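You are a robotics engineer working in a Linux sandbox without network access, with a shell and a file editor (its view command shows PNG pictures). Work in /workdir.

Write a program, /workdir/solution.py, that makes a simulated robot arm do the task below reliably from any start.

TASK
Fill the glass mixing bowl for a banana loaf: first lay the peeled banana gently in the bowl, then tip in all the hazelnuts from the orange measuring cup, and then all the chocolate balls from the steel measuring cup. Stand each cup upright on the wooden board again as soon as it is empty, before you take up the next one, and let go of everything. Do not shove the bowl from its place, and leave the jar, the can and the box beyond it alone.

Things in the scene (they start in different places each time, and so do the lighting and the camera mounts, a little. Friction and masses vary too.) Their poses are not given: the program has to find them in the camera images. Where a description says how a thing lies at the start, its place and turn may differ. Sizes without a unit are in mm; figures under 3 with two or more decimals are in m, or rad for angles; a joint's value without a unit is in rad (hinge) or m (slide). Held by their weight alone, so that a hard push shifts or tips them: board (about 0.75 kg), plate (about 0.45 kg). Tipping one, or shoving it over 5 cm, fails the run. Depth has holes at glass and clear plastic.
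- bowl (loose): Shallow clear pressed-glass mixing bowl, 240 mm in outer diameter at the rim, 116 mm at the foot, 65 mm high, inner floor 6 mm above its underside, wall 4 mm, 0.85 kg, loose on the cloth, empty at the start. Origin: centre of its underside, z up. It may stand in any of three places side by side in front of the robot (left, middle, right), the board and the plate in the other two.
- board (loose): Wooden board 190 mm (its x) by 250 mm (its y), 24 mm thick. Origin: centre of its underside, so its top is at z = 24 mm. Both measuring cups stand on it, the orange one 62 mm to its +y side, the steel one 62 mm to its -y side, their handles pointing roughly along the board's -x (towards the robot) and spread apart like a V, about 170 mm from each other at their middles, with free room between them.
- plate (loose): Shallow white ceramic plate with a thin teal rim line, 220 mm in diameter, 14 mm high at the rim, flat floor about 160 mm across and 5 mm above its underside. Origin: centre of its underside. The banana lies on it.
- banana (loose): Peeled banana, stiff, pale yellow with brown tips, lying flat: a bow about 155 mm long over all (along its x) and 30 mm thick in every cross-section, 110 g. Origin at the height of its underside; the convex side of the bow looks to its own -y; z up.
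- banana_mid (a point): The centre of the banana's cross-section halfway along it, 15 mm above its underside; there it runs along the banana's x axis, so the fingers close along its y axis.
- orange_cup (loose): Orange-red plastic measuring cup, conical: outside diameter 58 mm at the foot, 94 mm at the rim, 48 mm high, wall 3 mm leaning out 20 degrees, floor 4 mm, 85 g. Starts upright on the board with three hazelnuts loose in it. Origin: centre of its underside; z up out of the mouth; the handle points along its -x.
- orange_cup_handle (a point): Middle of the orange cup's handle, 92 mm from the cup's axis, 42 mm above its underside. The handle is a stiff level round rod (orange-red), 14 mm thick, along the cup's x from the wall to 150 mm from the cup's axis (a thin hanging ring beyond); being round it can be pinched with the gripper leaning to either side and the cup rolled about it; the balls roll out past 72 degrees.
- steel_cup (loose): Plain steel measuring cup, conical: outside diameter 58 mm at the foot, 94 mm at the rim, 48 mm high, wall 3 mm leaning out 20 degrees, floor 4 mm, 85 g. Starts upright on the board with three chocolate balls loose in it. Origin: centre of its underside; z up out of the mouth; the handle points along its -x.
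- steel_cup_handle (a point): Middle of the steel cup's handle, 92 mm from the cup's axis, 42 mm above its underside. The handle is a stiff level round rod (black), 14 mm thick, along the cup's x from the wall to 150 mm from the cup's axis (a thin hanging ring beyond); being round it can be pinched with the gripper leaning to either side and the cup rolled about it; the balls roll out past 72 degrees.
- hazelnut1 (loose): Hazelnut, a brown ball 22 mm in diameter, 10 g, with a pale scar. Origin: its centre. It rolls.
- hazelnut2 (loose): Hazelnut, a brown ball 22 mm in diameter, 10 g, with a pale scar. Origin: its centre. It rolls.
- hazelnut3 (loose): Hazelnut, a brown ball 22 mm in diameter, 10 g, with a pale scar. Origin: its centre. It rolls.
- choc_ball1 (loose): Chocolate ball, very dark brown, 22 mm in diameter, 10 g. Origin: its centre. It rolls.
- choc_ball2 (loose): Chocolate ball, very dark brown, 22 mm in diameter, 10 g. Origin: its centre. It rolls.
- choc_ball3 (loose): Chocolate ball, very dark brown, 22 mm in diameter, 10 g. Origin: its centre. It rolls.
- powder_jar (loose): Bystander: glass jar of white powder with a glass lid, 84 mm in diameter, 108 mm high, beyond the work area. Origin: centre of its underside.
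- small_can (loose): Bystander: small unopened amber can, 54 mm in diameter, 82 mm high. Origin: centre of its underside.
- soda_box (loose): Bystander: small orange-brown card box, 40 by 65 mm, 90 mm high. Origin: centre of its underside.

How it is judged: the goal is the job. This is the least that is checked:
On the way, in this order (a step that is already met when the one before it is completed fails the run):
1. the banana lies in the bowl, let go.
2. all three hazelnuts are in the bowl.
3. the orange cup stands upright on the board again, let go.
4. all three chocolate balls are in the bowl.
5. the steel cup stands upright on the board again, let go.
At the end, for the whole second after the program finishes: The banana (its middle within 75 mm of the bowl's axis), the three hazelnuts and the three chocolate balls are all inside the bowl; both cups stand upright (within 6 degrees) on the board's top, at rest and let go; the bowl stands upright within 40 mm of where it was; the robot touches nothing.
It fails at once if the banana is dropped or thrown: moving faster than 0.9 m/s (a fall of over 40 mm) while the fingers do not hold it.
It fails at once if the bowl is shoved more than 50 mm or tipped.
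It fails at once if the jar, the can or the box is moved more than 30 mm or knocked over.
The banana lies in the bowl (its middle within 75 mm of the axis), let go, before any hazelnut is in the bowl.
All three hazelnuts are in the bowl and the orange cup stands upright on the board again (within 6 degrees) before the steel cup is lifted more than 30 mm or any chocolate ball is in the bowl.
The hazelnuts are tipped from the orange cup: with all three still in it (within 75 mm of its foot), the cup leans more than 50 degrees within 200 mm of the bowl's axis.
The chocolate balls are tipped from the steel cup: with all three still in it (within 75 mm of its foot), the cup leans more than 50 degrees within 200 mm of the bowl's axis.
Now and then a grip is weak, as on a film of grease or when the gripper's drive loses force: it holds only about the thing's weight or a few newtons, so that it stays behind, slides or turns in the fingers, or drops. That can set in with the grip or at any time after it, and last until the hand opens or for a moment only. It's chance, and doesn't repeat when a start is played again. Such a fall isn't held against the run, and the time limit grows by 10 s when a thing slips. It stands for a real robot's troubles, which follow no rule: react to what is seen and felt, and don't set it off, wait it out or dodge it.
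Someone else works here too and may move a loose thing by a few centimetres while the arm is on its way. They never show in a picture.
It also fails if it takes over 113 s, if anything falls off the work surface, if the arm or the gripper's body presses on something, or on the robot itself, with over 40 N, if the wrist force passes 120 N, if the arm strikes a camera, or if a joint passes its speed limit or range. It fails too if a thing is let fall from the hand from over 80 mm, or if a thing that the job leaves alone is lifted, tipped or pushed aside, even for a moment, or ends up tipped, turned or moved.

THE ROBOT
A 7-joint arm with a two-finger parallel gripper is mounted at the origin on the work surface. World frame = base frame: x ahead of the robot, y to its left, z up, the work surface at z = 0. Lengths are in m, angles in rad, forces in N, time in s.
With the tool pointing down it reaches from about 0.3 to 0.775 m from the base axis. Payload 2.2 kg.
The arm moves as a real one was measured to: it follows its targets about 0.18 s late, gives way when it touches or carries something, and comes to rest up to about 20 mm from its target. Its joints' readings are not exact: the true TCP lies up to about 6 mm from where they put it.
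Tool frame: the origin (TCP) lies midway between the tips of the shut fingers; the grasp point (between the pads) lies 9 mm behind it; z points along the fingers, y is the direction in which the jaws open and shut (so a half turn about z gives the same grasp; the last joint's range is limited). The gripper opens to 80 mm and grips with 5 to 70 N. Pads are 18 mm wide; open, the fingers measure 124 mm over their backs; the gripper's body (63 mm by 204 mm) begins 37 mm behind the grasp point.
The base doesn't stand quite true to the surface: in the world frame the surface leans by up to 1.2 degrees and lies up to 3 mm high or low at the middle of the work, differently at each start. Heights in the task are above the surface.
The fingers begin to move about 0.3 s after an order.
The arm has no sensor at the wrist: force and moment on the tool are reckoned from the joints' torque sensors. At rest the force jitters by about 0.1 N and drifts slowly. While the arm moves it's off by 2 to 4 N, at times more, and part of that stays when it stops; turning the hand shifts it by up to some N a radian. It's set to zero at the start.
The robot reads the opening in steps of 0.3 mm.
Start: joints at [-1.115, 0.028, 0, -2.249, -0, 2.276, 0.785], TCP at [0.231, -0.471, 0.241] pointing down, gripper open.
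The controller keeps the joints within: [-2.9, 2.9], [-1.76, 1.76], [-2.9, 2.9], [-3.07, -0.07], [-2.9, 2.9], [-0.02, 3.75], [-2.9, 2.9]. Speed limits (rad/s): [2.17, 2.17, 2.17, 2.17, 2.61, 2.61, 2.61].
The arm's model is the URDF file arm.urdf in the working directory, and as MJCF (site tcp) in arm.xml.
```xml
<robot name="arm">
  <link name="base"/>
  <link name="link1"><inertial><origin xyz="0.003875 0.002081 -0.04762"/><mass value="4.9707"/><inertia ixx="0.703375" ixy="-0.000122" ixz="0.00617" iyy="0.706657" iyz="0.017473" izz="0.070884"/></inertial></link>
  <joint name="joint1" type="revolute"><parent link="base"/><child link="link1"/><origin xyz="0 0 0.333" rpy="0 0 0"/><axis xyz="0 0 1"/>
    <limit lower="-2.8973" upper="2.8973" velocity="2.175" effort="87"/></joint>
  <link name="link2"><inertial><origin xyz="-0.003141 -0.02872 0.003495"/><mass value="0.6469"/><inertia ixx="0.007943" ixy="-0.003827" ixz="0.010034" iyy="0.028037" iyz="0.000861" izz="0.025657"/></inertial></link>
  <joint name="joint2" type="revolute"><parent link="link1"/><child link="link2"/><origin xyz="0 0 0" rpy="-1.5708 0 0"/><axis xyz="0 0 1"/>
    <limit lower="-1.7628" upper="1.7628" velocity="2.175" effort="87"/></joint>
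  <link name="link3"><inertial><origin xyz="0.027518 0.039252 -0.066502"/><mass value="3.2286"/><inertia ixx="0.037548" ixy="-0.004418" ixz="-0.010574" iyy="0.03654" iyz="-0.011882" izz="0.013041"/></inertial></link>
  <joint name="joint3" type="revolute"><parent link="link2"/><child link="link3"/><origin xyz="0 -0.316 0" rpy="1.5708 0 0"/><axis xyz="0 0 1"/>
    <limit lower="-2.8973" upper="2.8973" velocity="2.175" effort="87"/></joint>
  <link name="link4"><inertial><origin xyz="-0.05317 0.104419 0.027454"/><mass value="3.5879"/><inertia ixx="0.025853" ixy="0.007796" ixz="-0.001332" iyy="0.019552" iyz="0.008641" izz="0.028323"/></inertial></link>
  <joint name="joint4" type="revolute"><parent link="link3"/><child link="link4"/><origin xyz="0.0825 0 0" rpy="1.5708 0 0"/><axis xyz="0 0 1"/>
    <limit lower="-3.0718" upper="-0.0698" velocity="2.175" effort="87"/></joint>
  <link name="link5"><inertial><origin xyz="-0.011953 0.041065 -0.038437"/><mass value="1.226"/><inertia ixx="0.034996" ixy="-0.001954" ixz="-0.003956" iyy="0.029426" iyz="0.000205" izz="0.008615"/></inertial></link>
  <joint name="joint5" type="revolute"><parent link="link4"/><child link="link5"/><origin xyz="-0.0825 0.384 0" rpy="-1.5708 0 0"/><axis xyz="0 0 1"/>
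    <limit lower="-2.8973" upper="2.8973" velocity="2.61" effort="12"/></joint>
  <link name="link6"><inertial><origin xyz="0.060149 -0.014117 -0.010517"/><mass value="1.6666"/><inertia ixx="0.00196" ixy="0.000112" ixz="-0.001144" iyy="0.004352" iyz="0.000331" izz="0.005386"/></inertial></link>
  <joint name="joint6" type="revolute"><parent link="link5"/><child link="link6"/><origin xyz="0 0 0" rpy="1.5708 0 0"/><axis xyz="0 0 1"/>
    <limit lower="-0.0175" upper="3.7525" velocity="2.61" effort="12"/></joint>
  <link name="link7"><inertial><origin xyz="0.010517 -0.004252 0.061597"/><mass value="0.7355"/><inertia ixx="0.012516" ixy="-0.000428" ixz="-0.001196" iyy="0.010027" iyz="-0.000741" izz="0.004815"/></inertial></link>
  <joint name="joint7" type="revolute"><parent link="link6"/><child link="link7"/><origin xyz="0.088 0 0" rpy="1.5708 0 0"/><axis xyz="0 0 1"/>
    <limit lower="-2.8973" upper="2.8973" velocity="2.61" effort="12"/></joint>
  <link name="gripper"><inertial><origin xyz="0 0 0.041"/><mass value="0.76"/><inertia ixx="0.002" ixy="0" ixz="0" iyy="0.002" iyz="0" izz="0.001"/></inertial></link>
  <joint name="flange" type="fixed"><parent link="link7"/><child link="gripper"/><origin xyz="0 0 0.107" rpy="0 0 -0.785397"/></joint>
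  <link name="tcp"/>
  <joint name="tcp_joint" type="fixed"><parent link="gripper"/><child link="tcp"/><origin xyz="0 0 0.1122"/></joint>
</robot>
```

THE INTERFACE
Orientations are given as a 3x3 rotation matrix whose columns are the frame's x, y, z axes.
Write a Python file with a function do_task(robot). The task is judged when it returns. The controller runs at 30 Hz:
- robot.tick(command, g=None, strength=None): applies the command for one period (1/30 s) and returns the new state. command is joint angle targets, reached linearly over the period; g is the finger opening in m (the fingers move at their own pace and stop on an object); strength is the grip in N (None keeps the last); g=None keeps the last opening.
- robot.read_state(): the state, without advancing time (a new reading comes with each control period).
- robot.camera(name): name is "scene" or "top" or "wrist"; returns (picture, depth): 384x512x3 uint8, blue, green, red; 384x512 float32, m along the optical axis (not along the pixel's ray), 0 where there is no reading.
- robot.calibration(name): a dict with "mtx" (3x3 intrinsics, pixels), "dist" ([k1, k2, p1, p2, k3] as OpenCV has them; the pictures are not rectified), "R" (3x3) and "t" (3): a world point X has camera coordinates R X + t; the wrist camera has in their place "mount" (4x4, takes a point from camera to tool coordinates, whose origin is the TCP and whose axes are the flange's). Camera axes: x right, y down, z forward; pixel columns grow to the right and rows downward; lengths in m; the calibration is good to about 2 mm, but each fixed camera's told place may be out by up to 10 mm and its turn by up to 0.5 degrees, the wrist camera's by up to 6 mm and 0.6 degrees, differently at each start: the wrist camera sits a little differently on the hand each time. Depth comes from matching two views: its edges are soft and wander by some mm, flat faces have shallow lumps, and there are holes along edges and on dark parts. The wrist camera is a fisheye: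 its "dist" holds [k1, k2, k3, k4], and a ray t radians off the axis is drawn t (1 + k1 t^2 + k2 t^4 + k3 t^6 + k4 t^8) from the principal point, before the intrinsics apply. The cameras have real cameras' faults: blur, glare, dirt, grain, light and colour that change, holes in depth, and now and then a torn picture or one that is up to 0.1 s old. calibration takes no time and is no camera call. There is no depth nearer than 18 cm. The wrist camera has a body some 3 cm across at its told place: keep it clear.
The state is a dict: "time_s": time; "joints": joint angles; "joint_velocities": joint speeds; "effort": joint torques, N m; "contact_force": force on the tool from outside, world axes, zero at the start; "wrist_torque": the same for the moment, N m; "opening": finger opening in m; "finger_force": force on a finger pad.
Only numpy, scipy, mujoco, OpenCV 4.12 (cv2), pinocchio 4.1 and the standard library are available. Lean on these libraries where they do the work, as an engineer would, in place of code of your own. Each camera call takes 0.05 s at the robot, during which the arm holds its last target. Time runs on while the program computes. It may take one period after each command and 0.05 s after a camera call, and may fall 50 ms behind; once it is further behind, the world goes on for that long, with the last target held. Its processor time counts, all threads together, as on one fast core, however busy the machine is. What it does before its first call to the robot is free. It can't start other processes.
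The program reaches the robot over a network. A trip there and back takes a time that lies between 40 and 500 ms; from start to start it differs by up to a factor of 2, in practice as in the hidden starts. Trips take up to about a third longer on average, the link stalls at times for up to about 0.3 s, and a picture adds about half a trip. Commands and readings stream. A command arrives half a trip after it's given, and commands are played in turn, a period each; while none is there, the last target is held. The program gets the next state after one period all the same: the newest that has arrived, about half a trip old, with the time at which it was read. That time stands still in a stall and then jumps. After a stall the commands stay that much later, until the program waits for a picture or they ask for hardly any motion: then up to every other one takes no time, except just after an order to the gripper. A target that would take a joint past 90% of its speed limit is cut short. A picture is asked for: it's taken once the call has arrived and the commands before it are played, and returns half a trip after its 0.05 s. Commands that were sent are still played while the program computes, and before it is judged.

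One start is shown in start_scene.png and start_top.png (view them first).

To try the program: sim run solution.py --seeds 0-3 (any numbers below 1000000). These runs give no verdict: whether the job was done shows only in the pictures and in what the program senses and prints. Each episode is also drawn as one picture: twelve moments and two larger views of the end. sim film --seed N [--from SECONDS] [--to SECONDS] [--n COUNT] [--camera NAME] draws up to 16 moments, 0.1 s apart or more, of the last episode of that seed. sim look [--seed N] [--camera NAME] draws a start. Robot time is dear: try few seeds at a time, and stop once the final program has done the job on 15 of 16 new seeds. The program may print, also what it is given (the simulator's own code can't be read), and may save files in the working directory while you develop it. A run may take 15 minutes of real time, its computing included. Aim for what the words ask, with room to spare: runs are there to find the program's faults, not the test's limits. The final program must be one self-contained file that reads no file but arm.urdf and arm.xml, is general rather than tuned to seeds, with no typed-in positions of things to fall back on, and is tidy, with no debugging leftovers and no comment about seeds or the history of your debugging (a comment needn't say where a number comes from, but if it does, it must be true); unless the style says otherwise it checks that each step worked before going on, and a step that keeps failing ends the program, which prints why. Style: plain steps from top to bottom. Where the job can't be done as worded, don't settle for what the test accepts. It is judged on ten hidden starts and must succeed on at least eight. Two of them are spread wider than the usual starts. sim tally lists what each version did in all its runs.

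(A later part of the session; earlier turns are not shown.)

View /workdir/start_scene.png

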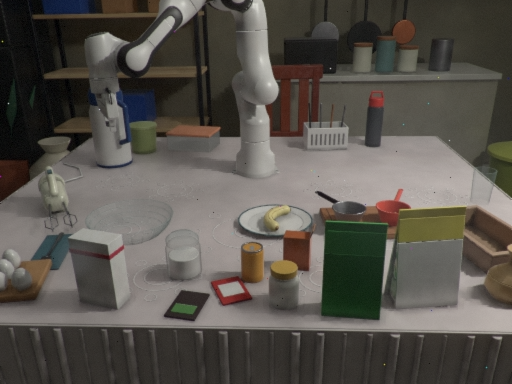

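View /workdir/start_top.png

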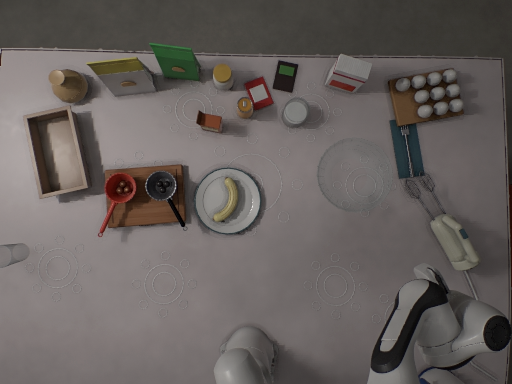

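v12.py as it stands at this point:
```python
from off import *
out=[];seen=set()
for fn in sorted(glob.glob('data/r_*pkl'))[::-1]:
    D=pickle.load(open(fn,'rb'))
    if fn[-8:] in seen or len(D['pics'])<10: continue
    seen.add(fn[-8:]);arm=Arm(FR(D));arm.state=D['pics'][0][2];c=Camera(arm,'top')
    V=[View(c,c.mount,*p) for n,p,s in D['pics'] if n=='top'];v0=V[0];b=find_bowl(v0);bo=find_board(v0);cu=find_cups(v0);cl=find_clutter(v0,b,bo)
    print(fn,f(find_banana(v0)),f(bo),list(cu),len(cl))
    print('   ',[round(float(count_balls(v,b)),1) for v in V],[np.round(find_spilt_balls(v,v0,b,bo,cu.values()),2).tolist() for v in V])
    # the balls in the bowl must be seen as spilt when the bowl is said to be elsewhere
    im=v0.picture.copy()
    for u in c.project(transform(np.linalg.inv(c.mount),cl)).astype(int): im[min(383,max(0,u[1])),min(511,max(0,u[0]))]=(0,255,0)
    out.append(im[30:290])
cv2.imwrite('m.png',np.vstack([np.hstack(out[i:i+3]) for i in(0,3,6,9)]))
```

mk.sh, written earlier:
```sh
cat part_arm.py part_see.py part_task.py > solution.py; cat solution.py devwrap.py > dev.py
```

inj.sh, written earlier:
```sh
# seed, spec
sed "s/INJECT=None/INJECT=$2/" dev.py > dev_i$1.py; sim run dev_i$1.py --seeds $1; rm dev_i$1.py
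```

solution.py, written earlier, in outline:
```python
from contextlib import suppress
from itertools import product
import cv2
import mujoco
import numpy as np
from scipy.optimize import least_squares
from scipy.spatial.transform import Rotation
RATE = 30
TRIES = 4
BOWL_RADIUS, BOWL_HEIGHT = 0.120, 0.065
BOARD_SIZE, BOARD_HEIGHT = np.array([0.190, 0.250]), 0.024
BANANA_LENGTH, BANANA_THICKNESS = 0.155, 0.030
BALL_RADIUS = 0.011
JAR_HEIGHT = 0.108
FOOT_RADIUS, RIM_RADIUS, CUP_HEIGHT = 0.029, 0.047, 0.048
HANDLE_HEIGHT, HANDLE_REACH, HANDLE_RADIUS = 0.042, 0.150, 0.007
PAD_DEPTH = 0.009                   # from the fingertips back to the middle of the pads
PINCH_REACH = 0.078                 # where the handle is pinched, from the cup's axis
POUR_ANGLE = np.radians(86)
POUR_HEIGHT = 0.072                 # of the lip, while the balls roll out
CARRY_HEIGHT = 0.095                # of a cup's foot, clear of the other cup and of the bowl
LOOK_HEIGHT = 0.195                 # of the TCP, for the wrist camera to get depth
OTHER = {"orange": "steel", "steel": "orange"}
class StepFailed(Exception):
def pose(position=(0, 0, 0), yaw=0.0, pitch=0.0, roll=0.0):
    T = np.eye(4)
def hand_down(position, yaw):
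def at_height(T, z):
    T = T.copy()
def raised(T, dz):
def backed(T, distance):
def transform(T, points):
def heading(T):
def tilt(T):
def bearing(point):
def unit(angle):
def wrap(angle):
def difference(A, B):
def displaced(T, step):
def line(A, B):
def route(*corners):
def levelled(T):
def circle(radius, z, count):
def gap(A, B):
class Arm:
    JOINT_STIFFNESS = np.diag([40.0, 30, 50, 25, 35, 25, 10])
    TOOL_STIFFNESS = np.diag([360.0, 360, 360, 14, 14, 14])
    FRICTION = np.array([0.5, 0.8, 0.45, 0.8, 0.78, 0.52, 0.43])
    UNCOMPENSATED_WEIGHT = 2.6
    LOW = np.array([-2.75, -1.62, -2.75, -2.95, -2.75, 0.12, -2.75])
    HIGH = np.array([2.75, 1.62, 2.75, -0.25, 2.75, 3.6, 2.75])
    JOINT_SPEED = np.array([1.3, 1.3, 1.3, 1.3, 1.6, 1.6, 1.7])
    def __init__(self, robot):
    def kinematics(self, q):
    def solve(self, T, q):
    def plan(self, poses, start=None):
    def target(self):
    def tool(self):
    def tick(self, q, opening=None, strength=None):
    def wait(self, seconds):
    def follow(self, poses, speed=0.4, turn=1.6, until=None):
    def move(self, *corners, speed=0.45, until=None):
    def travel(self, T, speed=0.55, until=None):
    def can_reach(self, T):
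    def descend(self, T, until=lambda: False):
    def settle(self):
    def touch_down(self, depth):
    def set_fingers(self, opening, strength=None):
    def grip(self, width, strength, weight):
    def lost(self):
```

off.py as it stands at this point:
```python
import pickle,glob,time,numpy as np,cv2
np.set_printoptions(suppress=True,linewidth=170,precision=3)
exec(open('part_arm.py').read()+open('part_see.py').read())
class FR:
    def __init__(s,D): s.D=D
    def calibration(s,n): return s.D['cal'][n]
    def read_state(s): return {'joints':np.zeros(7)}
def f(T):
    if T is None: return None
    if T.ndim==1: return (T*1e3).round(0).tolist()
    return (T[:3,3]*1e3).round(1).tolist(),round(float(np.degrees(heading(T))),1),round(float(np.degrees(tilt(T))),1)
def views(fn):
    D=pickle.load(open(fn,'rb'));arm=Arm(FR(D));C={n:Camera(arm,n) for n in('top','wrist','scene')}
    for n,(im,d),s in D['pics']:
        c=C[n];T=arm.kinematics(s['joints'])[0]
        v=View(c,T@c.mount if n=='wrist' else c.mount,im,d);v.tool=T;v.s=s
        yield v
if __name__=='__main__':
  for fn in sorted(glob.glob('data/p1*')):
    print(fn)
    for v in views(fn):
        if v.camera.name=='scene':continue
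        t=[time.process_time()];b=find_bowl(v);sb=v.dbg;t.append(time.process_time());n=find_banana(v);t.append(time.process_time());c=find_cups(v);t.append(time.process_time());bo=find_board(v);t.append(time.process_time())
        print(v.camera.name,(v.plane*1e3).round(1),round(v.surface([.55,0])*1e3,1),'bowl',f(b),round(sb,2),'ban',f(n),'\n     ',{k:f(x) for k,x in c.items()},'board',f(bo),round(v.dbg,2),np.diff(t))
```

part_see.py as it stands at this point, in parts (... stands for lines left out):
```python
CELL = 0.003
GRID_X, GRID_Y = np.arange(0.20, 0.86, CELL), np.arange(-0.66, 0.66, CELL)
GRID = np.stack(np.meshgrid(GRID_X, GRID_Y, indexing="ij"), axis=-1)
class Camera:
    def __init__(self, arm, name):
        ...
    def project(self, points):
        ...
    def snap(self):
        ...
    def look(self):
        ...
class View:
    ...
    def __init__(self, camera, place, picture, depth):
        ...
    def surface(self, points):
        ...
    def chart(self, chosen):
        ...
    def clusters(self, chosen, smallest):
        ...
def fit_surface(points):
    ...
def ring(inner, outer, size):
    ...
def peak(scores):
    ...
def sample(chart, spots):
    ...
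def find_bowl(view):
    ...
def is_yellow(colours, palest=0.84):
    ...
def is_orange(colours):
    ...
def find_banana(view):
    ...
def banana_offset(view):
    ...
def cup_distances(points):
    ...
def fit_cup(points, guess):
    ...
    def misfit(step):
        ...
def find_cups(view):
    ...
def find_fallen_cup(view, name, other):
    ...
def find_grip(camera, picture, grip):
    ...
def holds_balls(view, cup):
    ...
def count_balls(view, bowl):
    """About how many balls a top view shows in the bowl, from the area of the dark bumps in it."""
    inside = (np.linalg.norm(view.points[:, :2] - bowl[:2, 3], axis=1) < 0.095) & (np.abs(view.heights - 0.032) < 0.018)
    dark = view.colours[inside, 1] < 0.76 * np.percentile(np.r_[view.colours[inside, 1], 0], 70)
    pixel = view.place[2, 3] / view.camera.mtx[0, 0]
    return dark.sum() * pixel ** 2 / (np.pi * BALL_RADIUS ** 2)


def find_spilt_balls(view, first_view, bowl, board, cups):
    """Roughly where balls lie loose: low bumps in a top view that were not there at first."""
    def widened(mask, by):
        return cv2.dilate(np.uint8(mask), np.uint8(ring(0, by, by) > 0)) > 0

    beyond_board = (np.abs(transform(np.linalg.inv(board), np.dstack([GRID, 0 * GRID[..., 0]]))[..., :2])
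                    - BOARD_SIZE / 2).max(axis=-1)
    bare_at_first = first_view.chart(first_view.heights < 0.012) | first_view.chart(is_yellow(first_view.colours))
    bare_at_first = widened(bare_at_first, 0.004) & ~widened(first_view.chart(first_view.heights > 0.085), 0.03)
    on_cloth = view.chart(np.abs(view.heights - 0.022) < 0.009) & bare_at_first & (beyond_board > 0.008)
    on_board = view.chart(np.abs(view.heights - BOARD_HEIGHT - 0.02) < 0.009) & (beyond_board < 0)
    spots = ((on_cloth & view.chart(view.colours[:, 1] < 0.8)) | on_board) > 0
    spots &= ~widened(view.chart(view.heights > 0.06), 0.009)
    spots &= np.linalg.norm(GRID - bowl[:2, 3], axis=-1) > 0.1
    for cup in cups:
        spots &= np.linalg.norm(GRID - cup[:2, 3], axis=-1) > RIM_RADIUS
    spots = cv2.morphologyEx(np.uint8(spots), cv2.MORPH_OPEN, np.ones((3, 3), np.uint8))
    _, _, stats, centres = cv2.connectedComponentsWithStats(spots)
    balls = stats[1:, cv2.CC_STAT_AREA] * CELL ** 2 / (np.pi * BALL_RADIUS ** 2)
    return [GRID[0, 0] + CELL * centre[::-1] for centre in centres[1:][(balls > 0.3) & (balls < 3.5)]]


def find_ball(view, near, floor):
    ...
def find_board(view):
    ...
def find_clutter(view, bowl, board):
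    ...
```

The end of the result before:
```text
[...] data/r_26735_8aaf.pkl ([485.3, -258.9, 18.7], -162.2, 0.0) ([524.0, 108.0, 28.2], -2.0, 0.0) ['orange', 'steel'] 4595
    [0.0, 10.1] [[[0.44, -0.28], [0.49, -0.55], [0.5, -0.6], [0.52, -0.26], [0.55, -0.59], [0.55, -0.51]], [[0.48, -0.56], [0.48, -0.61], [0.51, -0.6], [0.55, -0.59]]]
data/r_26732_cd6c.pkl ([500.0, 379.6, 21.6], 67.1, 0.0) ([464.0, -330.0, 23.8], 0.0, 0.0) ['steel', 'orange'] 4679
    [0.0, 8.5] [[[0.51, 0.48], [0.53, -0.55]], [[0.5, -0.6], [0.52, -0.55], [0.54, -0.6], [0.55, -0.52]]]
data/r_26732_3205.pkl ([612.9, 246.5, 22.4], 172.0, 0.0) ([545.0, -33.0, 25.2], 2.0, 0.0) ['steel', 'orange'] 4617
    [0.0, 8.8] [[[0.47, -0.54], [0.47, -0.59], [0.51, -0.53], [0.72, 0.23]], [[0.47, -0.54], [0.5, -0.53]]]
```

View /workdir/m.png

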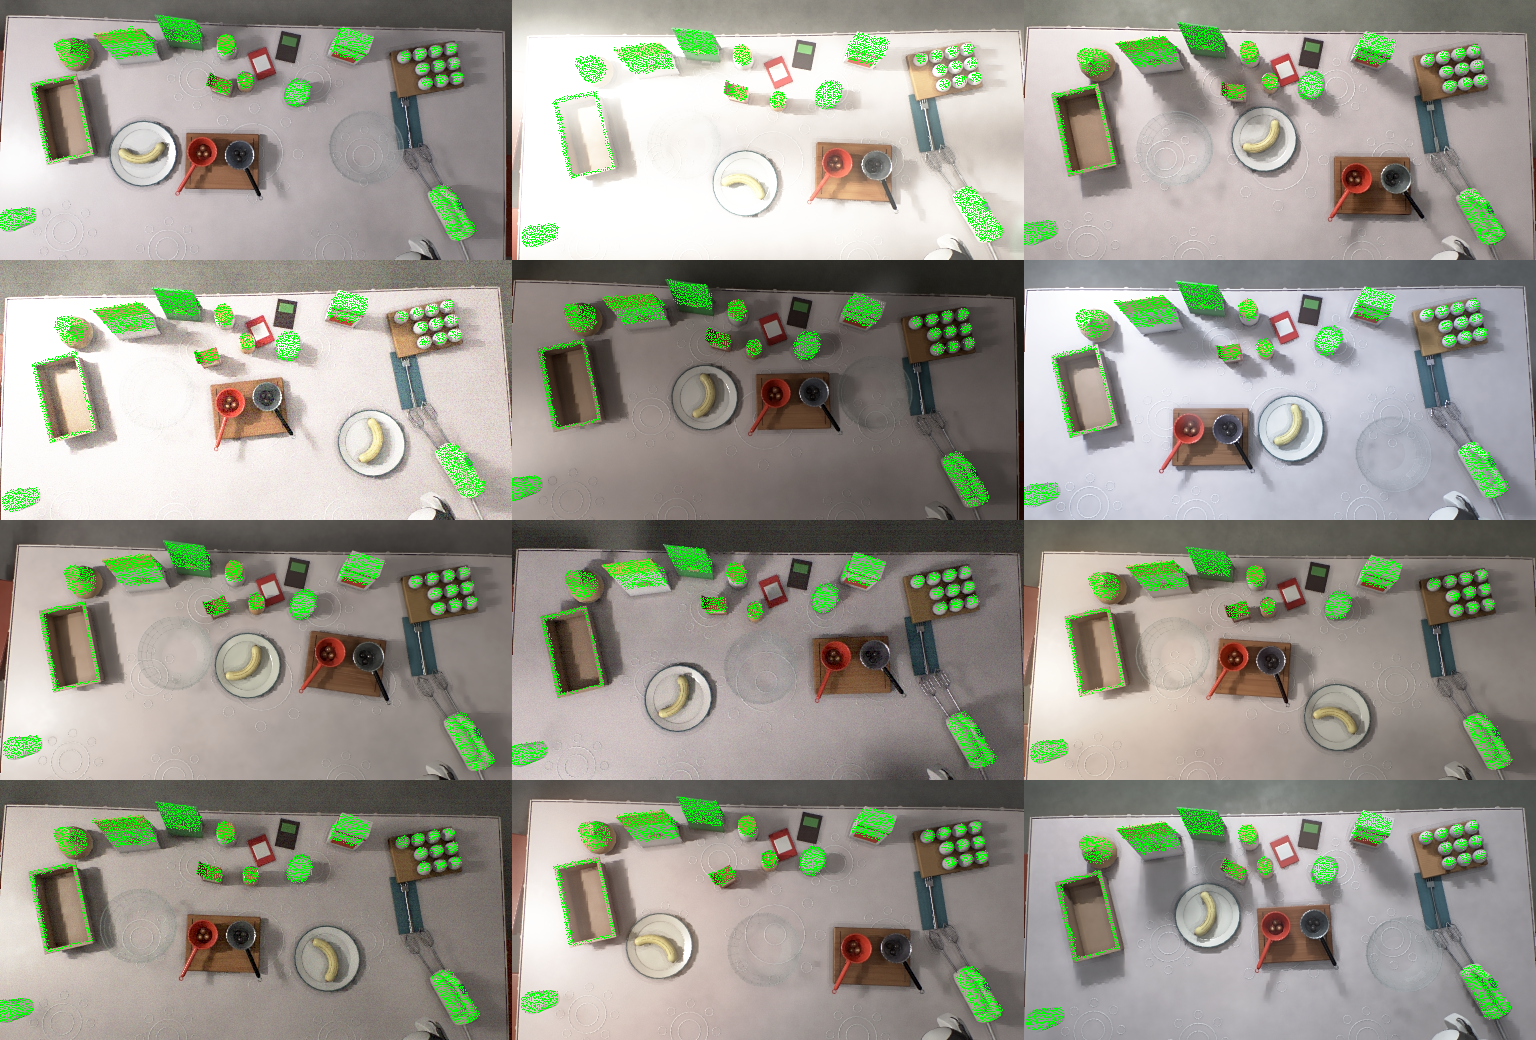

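```bash
cd /workdir; python3 - <<'E'
def rep(s,a,b):
    assert a in s,a
    return s.replace(a,b)
def cut(s,a,b,new):
    i=s.index(a);j=s.index(b,i);return s[:i]+new+s[j:]
s=open('part_see.py').read()
s=cut(s,"    bare_at_first = first","    on_board =",'''    was_banana = widened(first_view.chart(is_yellow(first_view.colours) & (first_view.heights > 0.02)), 0.009)
    was_there = widened(first_view.chart(first_view.heights > 0.012), 0.008) & ~was_banana
    was_bare = widened(first_view.chart(first_view.heights < 0.04), 0.004) & ~was_there
    on_cloth = view.chart(np.abs(view.heights - 0.022) < 0.009) & was_bare & (beyond_board > 0.008)
''')
s=rep(s,"view.colours[inside, 1] < 0.76 * np.percentile(np.r_[view.colours[inside, 1], 0], 70)","view.colours[inside, 1] < 0.76 * np.percentile(np.r_[view.colours[inside, 1], 0], 70)\n    dark &= ~is_yellow(view.colours[inside])")
open('part_see.py','w').write(s)
E
python3 v12.py
```

```text
data/r_27930_7f0b.pkl ([497.7, 369.2, 29.3], 100.6, 0.0) ([497.0, 108.0, 27.8], 0.0, 0.0) ['steel', 'orange'] 4594
    [0.0, 0.3, 0.5, 1.3, 3.5, 3.5, 0.0, 5.9, 6.9] [[], [[0.47, 0.18], [0.52, 0.1]], [[0.52, 0.1]], [[0.52, 0.1]], [[0.52, 0.1]], [], [], [], []]
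data/r_27904_edc3.pkl ([455.5, 91.6, 16.9], 69.8, 0.0) ([481.8, -270.0, 22.8], -4.0, 0.0) ['steel', 'orange'] 4485
    [0.0, 0.3, 1.1, 0.6, 0.6, 3.1, 1.8, 0.5, 1.4, 4.2, 5.9] [[], [], [], [], [], [], [], [], [], [], []]
data/r_27864_a651.pkl ([585.2, 46.6, 17.8], 129.7, 0.0) ([446.0, -306.0, 23.0], 0.0, 0.0) ['steel', 'orange'] 4603
    [0.0, 0.2, 1.5, 3.2, 3.4, 0.2, 1.4, 5.7] [[], [], [], [], [], [], [], []]
data/r_27664_dcb6.pkl ([458.6, -392.4, 24.0], 165.5, 0.0) ([581.2, 26.8, 21.9], 4.0, 0.0) ['orange', 'steel'] 4546
    [0.0, 0.7, 0.2, 2.9, 0.5, 1.8, 5.6, 5.2] [[[0.49, -0.41]], [], [], [], [], [], [], []]
data/r_27562_3ccd.pkl ([598.7, 180.4, 22.8], 170.9, 0.0) ([593.1, -99.0, 27.8], 2.0, 0.0) ['steel', 'orange'] 4639
    [0.0, 0.1, 13.0, 2.1, 3.4] [[], [], [], [], []]
data/r_27502_c355.pkl ([488.0, -50.8, 15.4], 152.2, 0.0) ([470.0, 231.0, 24.6], 0.0, 0.0) ['orange', 'steel'] 4742
    [0.0, 0.5, 0.3, 2.0, 2.9, 3.2, 0.0, 5.5, 5.6] [[[0.49, -0.07]], [], [], [], [], [], [], [], []]
data/r_27296_ef50.pkl ([563.1, 39.2, 22.2], 136.9, 0.0) ([592.7, -276.0, 21.0], -6.0, 0.0) ['steel', 'orange'] 4813
    [0.0, 0.2, 0.2, 2.6, 2.4, 1.2, 1.8, 5.3, 5.0] [[[0.62, 0.01]], [], [], [], [], [], [], [], []]
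data/r_27265_6709.pkl ([459.2, 278.0, 26.2], 151.4, 0.0) ([587.0, -288.0, 28.9], 2.0, 0.0) ['steel', 'orange'] 4720
    [0.0, 0.2, 0.5, 3.0, 2.3, 0.6, 4.6, 5.3] [[[0.51, 0.26]], [], [], [], [], [], [], []]
data/r_27264_18eb.pkl ([421.7, -177.6, 19.2], 69.4, 0.0) ([572.0, 108.0, 19.1], -4.0, 0.0) ['orange', 'steel'] 4534
    [0.0, 0.1, 0.1, 3.1, 0.0, 1.3, 5.1, 5.2] [[[0.37, -0.23]], [], [], [], [], [], [], []]
data/r_26735_8aaf.pkl ([485.3, -258.9, 18.7], -162.2, 0.0) ([524.0, 108.0, 28.2], -2.0, 0.0) ['orange', 'steel'] 4595
    [0.0, 6.1] [[[0.44, -0.28], [0.52, -0.26]], []]
data/r_26732_cd6c.pkl ([500.0, 379.6, 21.6], 67.1, 0.0) ([464.0, -330.0, 23.8], 0.0, 0.0) ['steel', 'orange'] 4679
    [0.0, 5.8] [[], []]
data/r_26732_3205.pkl ([612.9, 246.5, 22.4], 172.0, 0.0) ([545.0, -33.0, 25.2], 2.0, 0.0) ['steel', 'orange'] 4617
    [0.0, 6.2] [[], []]
```

```bash
cd /workdir; sh mk.sh; cat > v13.py <<'E'
import pickle,numpy as np,types,time
from solution import *
import solution as S
np.set_printoptions(suppress=True,precision=2)
D=pickle.load(open('data/r_26732_3205.pkl','rb'))
class FR:
    def calibration(s,n): return D['cal'][n]
    def read_state(s): return D['pics'][0][2]
    def camera(s,n): return D['pics'][0][1]
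arm=Arm(FR());sc=Scene(arm);q0=arm.q.copy()
def tick(q,*a): 
    arm.vmax=max(arm.vmax,(np.abs(q-arm.q)*30).max());arm.q=q;arm.n+=1
arm.tick=tick
rng=np.random.default_rng(1);bad=0;T=[]
for it in range(150):
    sl=rng.permutation([-.33,0,.31]);P=[np.array([rng.uniform(.39,.64),y+rng.uniform(-.09,.09),0]) for y in sl]
    if min(np.linalg.norm(P[i]-P[j]) for i,j in((0,1),(0,2),(1,2)))<.25: continue
    sc.bowl=pose(P[0]);sc.board=pose(P[1]+[0,0,.024],rng.uniform(-.3,.3));ban=pose(P[2]+[0,0,.02],rng.uniform(-3.14,3.14))
    arm.q=q0;arm.n=0;arm.vmax=0;st='banana';info=[]
    try:
        o=hand_down(ban[:3,3]+[0,0,.185],across(ban));arm.travel(o);arm.move(raised(o,-.19))
        yaw = heading(arm.target) + (bearing(sc.bowl[:3, 3]) - bearing(arm.target[:3, 3])) / 2
        o=hand_down(P[0]+[0,0,.185],yaw);arm.travel(o);arm.move(raised(o,-.17))
        for name,sg in(('orange',1),('steel',-1)):
            cup=sc.board@pose([.025,.062*sg,0],-sg*rng.uniform(.3,.65));st=name+' hover'
            arm.travel(hand_down([*transform(cup,[-.078,0,0])[:2],.215],heading(cup)))
            st=name+' pinch';g=choose_pinch(arm,cup,sc.clutter,0);arm.move(cup@g);arm.move(raised(arm.target,.045))
            yaws = bearing(sc.bowl[:3, 3]) + np.radians([sign * turn for sign in (1, -1) for turn in range(60, 136, 15)])
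            st=name+' pour';t=time.process_time();pl=plan_pour(arm,sc,g,yaws);T.append(time.process_time()-t)
            if pl is None: raise StepFailed('no pour')
            c=clearance(pl[1]+pl[2],sc.clutter)
            if c<.03 or tilt(g)<3.1: info.append((name,round(c,3),round(np.degrees(tilt(g)))))
            arm.follow(pl[1]);arm.follow(pl[2]);arm.follow(pl[2][::-1]);st=name+' back'
            h=hand_for_standing(arm,sc,cup,g);arm.travel(raised(h,.071));arm.move(h)
        st='aside';arm.wait=lambda s:0;sc.step_aside()
        if info or arm.vmax>1.75:print('  ok',*P[:2],info,round(arm.vmax,2))
    except StepFailed as e: bad+=1;print('FAIL',st,*P,e)
print(bad,len(T)//2,np.mean(T))
E
OMP_NUM_THREADS=1 OPENBLAS_NUM_THREADS=1 python3 v13.py
```

```text
  ok [ 0.5  -0.39  0.  ] [0.41 0.03 0.  ] [('orange', np.float64(0.026), 180)] 1.69
0 109 0.15694953196330264
```

```bash
cd /workdir; python3 - <<'E'
exec(open('v13.py').read().split('rng=')[0])
for x in(.42,.46,.5):
  for y in(-.40,-.44,-.48):
    cup=pose([x,y,.024],.45)
    try: g=choose_pinch(arm,cup,sc.clutter,0);print(x,y,g[:3,3]*1e3,g[:3,2],round(clearance([cup@g],sc.clutter),3))
    except StepFailed as e:print(x,y,e)
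E
sim run dev.py --seeds 13-16 > o1; cat o1
```

```text
0.42 -0.4 [-78.  -0.  33.] [ 0. -0. -1.] 0.051
0.42 -0.44 [-78.  -0.  33.] [ 0. -0. -1.] 0.021
0.42 -0.48 [-78.    -3.66  33.78] [ 0.   -0.41 -0.91] 0.016
0.46 -0.4 [-78.  -0.  33.] [ 0. -0. -1.] 0.04
0.46 -0.44 [-78.    -1.87  33.2 ] [ 0.   -0.21 -0.98] 0.019
0.46 -0.48 [-78.    -4.9   34.45] [ 0.   -0.54 -0.84] 0.022
0.5 -0.4 [-78.  -0.  33.] [ 0. -0. -1.] 0.044
0.5 -0.44 [-78.  -0.  33.] [ 0. -0. -1.] 0.022
0.5 -0.48 [-80.33  -0.    33.31] [-0.26 -0.   -0.97] 0.018
seed 13: ran (67.36 s, 1.61 s of it while the program computed)
  peaks (forces smoothed over 0.04 s; joint_speed as a share of its limit): {'wrist_N': 3.72, 'joint_speed': 0.62}
  printed:
    65.5 Done: the bowl is filled and both cups stand on the board.
    65.5 END 65.9 data/r_28267_16f4.pkl
    10.1 w:banana_offset -0.003 | 18.4 :choose_pinch ([-78, 0, 33] 0 180) | 23.3 :grip [-4.  4.  0.] -2 | 26.1 :grip [-0. -2.  0.] 0 | 32.8 :grip [-0. -2.  0.] 0 | 35.2 :grip [-2.  4.  0.] -2 | 40.6 t:count_balls 2.891 | 43.5 :choose_pinch ([-78, 0, 33] 0 180) | 48.3 :grip [-5.  0.  0.] -4 | 50.9 :grip [-5.  2.  0.] -4 | 57.5 :grip [-5.  2.  0.] -4 | 59.8 :grip [-5.  2.  0.] -4 | 65.5 t:count_balls 6.442
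seed 14: ran (81.93 s, 2.06 s of it while the program computed)
  peaks (forces smoothed over 0.04 s; joint_speed as a share of its limit): {'wrist_N': 4.11, 'joint_speed': 0.64}
  printed:
    23.7 The cup is slipping in the fingers.
    30.4 The orange cup is not empty; taking it up again.
    79.7 Done: the bowl is filled and both cups stand on the board.
    79.7 END 80.4 data/r_28285_743f.pkl
    11.0 w:banana_offset -0.003 | 20.2 :choose_pinch ([-78, 0, 33] 0 180) | 24.6 :grip [4. 4. 0.] 2 | 30.4 :choose_pinch ([-78, 0, 33] 0 180) | 35.5 :grip [ 1. -2.  0.] 4 | 38.2 :grip [ 1. -2.  0.] 4 | 45.3 :grip [ 1. -2.  0.] 4 | 47.8 :grip [ 1. -2.  0.] 4 | 53.3 t:count_balls 3.300 | 56.4 :choose_pinch ([-78, 0, 33] 0 180) | 61.4 :grip [-5.  2.  0.] -4 | 64.2 :grip [-5.  2.  0.] -4 | 71.3 :grip [-6.  2.  0.] -2 | 73.8 :grip [-2. -2.  0.] 0 | 79.7 t:count_balls 5.982
seed 15: ran (69.95 s, 1.5 s of it while the program computed)
  peaks (forces smoothed over 0.04 s; joint_speed as a share of its limit): {'wrist_N': 4.36, 'joint_speed': 0.63}
  printed:
    68.2 Done: the bowl is filled and both cups stand on the board.
    68.2 END 68.5 data/r_28269_782e.pkl
    9.7 w:banana_offset -0.000 | 18.4 :choose_pinch ([-78, 0, 33] 0 180) | 23.2 :grip [-2. -2.  0.] 0 | 26.6 :grip [-5. -2.  0.] -4 | 33.1 :grip [-5. -2.  0.] -4 | 36.1 :grip [-2. -4.  0.] 2 | 41.8 t:count_balls 3.147 | 44.7 :choose_pinch ([-78, 0, 33] 0 180) | 49.4 :grip [-7.  0.  0.] -4 | 52.9 :grip [-7.  0.  0.] -4 | 59.4 :grip [-7.  0.  0.] -4 | 62.6 :grip [-7.  0.  0.] -4 | 68.2 t:count_balls 6.450
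seed 16: ran (69.56 s, 1.72 s of it while the program computed)
  peaks (forces smoothed over 0.04 s; joint_speed as a share of its limit): {'wrist_N': 4.33, 'joint_speed': 0.62}
  printed:
    67.7 Done: the bowl is filled and both cups stand on the board.
    67.7 END 68.1 data/r_28272_2e13.pkl
    9.6 w:banana_offset -0.003 | 18.3 :choose_pinch ([-78, 0, 33] 0 180) | 23.2 :grip [-2. -4.  0.] 2 | 26.5 :grip [-6. -4.  0.] -2 | 33.0 :grip [-6. -4.  0.] -2 | 36.1 :grip [-2.  2.  0.] 0 | 41.4 t:count_balls 2.626 | 44.0 :choose_pinch ([-78, 0, 33] 0 180) | 48.8 :grip [-5.  0.  0.] -4 | 52.3 :grip [-5.  2.  0.] -4 | 58.9 :grip [-5.  2.  0.] -4 | 62.0 :grip [-4. -2.  0.] -2 | 67.7 t:count_balls 5.377
seed 13 drawn, picture: /workdir/pics/film_27_13.png
seed 14 drawn, picture: /workdir/pics/film_27_14.png
seed 15 drawn, picture: /workdir/pics/film_27_15.png
seed 16 drawn, picture: /workdir/pics/film_27_16.png
4 run
```

```bash
cd /workdir; cat > moved.py <<'E'
import re,glob,sys,numpy as np
for fn in sys.argv[1:]:
    t=open(fn).read();o={}
    for l in t.split('\n'):
        m=re.match(r'([\d.]+) (.):(bowl|banana|board) \(\[(-?\d+), (-?\d+)',l)
        if m:o.setdefault(m[3],[]).append((m[1],m[2],int(m[4]),int(m[5])))
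        if ':cups' in l:
            for m in re.finditer(r'(orange|steel)\(\[(-?\d+), (-?\d+)',l):o.setdefault(m[1],[]).append((l.split()[0],l.split()[1][0],int(m[2]),int(m[3])))
    print(fn,[(k,a,b) for k,v in o.items() for a,b in zip(v,v[1:]) if 21<np.hypot(a[2]-b[2],a[3]-b[3])<120])
E
python3 moved.py data/r_*.txt; grep descend data/r_282*.txt | cut -d: -f2 | awk '{printf "%s %s %s %s %s| ", $(NF-4),$(NF-3),$(NF-2),$(NF-1),$NF}'; echo;  sh inj.sh 15 "(2,3.7,0.002,12)" > o1 & sh inj.sh 16 "(3,4.2,0.002,12)" > o2 &  wait; cat o1 o2
```

```text
data/r_27182_c355.txt []
data/r_27264_18eb.txt []
data/r_27265_6709.txt []
data/r_27296_ef50.txt []
data/r_27502_c355.txt []
data/r_27562_3ccd.txt [('orange', ('30.4', 't', 646, -245), ('35.2', 'w', 639, -318))]
data/r_27664_dcb6.txt []
data/r_27864_a651.txt []
data/r_27904_edc3.txt [('bowl', ('0.0', 't', 575, 294), ('9.5', 'w', 593, 282))]
data/r_27930_7f0b.txt [('orange', ('57.3', 'w', 482, 178), ('68.9', 'w', 548, 184)), ('orange', ('68.9', 'w', 548, 184), ('92.8', 'w', 482, 179)), ('steel', ('33.4', 'w', 522, 41), ('37.6', 'w', 522, 73)), ('steel', ('95.9', 'w', 517, 71), ('119.7', 'w', 528, 43))]
data/r_28267_16f4.txt []
data/r_28269_782e.txt []
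data/r_28272_2e13.txt []
data/r_28285_743f.txt []
err [-2.2 1.5 -2. ]| True err [-1.6 1.4 -1.8]| True err [-1.9 0.8 -1.9]| True err [-2.4 1.1 -2.7]| True err [-2.2 1.4 -1.8]| True err [-2.8 0.8 -2.3]| True err [-1.8 2.1 -1.8]| True err [-1.1 -1. -0.9]| True err [-2. 0.4 -1.9]| True err [-2.3 0.5 -2.7]| True err [-2.3 0.9 -1.7]| True err [-2.4 0.6 -2.5]| True err [-1.6 2.3 -1.8]| True err [-1.5 -1.1 -1.9]| True err [-1.9 0.8 -1.9]| True err [-2.4 1. -2.8]| True err [-2.9 1.8 -2.4]| True err [-2.5 1.1 -2.9]| True err [-1.4 3.3 -2.1]| True err [-2.1 -0.7 -2.4]| True err [-1.7 -1.4 -2.6]| err [ 0.5 0.6 -1.8]| True err [-1.7 -1.2 -2.6]| True err [-2.3 -1.5 -3.2]| True err [-2. -0.1 -2.2]| True err [-2.8 -0.1 -3.1]| 
seed 15: ran (106.35 s, 3.21 s of it while the program computed)
  peaks (forces smoothed over 0.04 s; joint_speed as a share of its limit): {'wrist_N': 4.27, 'joint_speed': 0.63}
  printed:
    24.4 INJECT (2, 3.7, 0.002, 12)
    24.9 The cup is slipping in the fingers.
    25.4 The orange cup slipped out of the fingers.
    34.4 The orange cup does not stand on the board; taking it up again.
    50.2 The orange cup is not empty; taking it up again.
    104.5 Done: the bowl is filled and both cups stand on the board.
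    104.5 END 104.9 data/r_28461_782e.pkl
    9.6 w:banana_offset -0.001 | 18.4 :choose_pinch ([-78, 0, 33] 0 180) | 23.1 :grip [-2. -4.  0.] 2 | 34.4 :choose_pinch ([-78, 0, 33] 0 180) | 40.4 :grip [-4. -2.  0.] 0 | 50.2 :choose_pinch ([-78, 0, 33] 0 180) | 55.0 :grip [-2. -4.  0.] 2 | 58.3 :grip [-5. -2.  0.] -4 | 65.0 :grip [-5. -2.  0.] -4 | 67.9 :grip [-2. -4.  0.] 2 | 73.6 t:count_balls 1.807 | 78.5 :choose_pinch ([-78, 0, 33] 0 180) | 83.2 :grip [-7.  0.  0.] -4 | 86.6 :grip [-7.  2.  0.] -4 | 93.3 :grip [-7.  2.  0.] -4 | 96.3 :grip [-7.  0.  0.] -4 | 101.9 t:count_balls 4.736
seed 15 drawn, picture: /workdir/pics/film_28_15.png
1 run
seed 16: ran (86.81 s, 2.55 s of it while the program computed)
  peaks (forces smoothed over 0.04 s; joint_speed as a share of its limit): {'wrist_N': 4.29, 'joint_speed': 0.62}
  printed:
    50.5 INJECT (3, 4.2, 0.002, 12)
    51.0 The cup is slipping in the fingers.
    51.6 The steel cup slipped out of the fingers.
    62.7 The steel cup does not stand on the board; taking it up again.
    85.0 Done: the bowl is filled and both cups stand on the board.
    85.0 END 85.3 data/r_28441_2e13.pkl
    9.6 w:banana_offset -0.002 | 18.2 :choose_pinch ([-78, 0, 33] 0 180) | 23.0 :grip [-2. -4.  0.] 2 | 26.3 :grip [-2. -4.  0.] 0 | 33.0 :grip [-2. -4.  0.] 2 | 35.9 :grip [-2. -2.  0.] 2 | 41.3 t:count_balls 3.001 | 43.9 :choose_pinch ([-78, 0, 33] 0 180) | 48.7 :grip [-5.  0.  0.] -4 | 62.7 :choose_pinch ([-78, 0, 33] 0 180) | 67.8 :grip [-1.  2.  0.] -4 | 69.7 :grip [-1.  2.  0.] -4 | 76.3 :grip [-1.  4.  0.] -4 | 79.6 :grip [ 0. -2.  0.] -2 | 85.0 t:count_balls 5.971
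seed 16 drawn, picture: /workdir/pics/film_29_16.png
1 run
```

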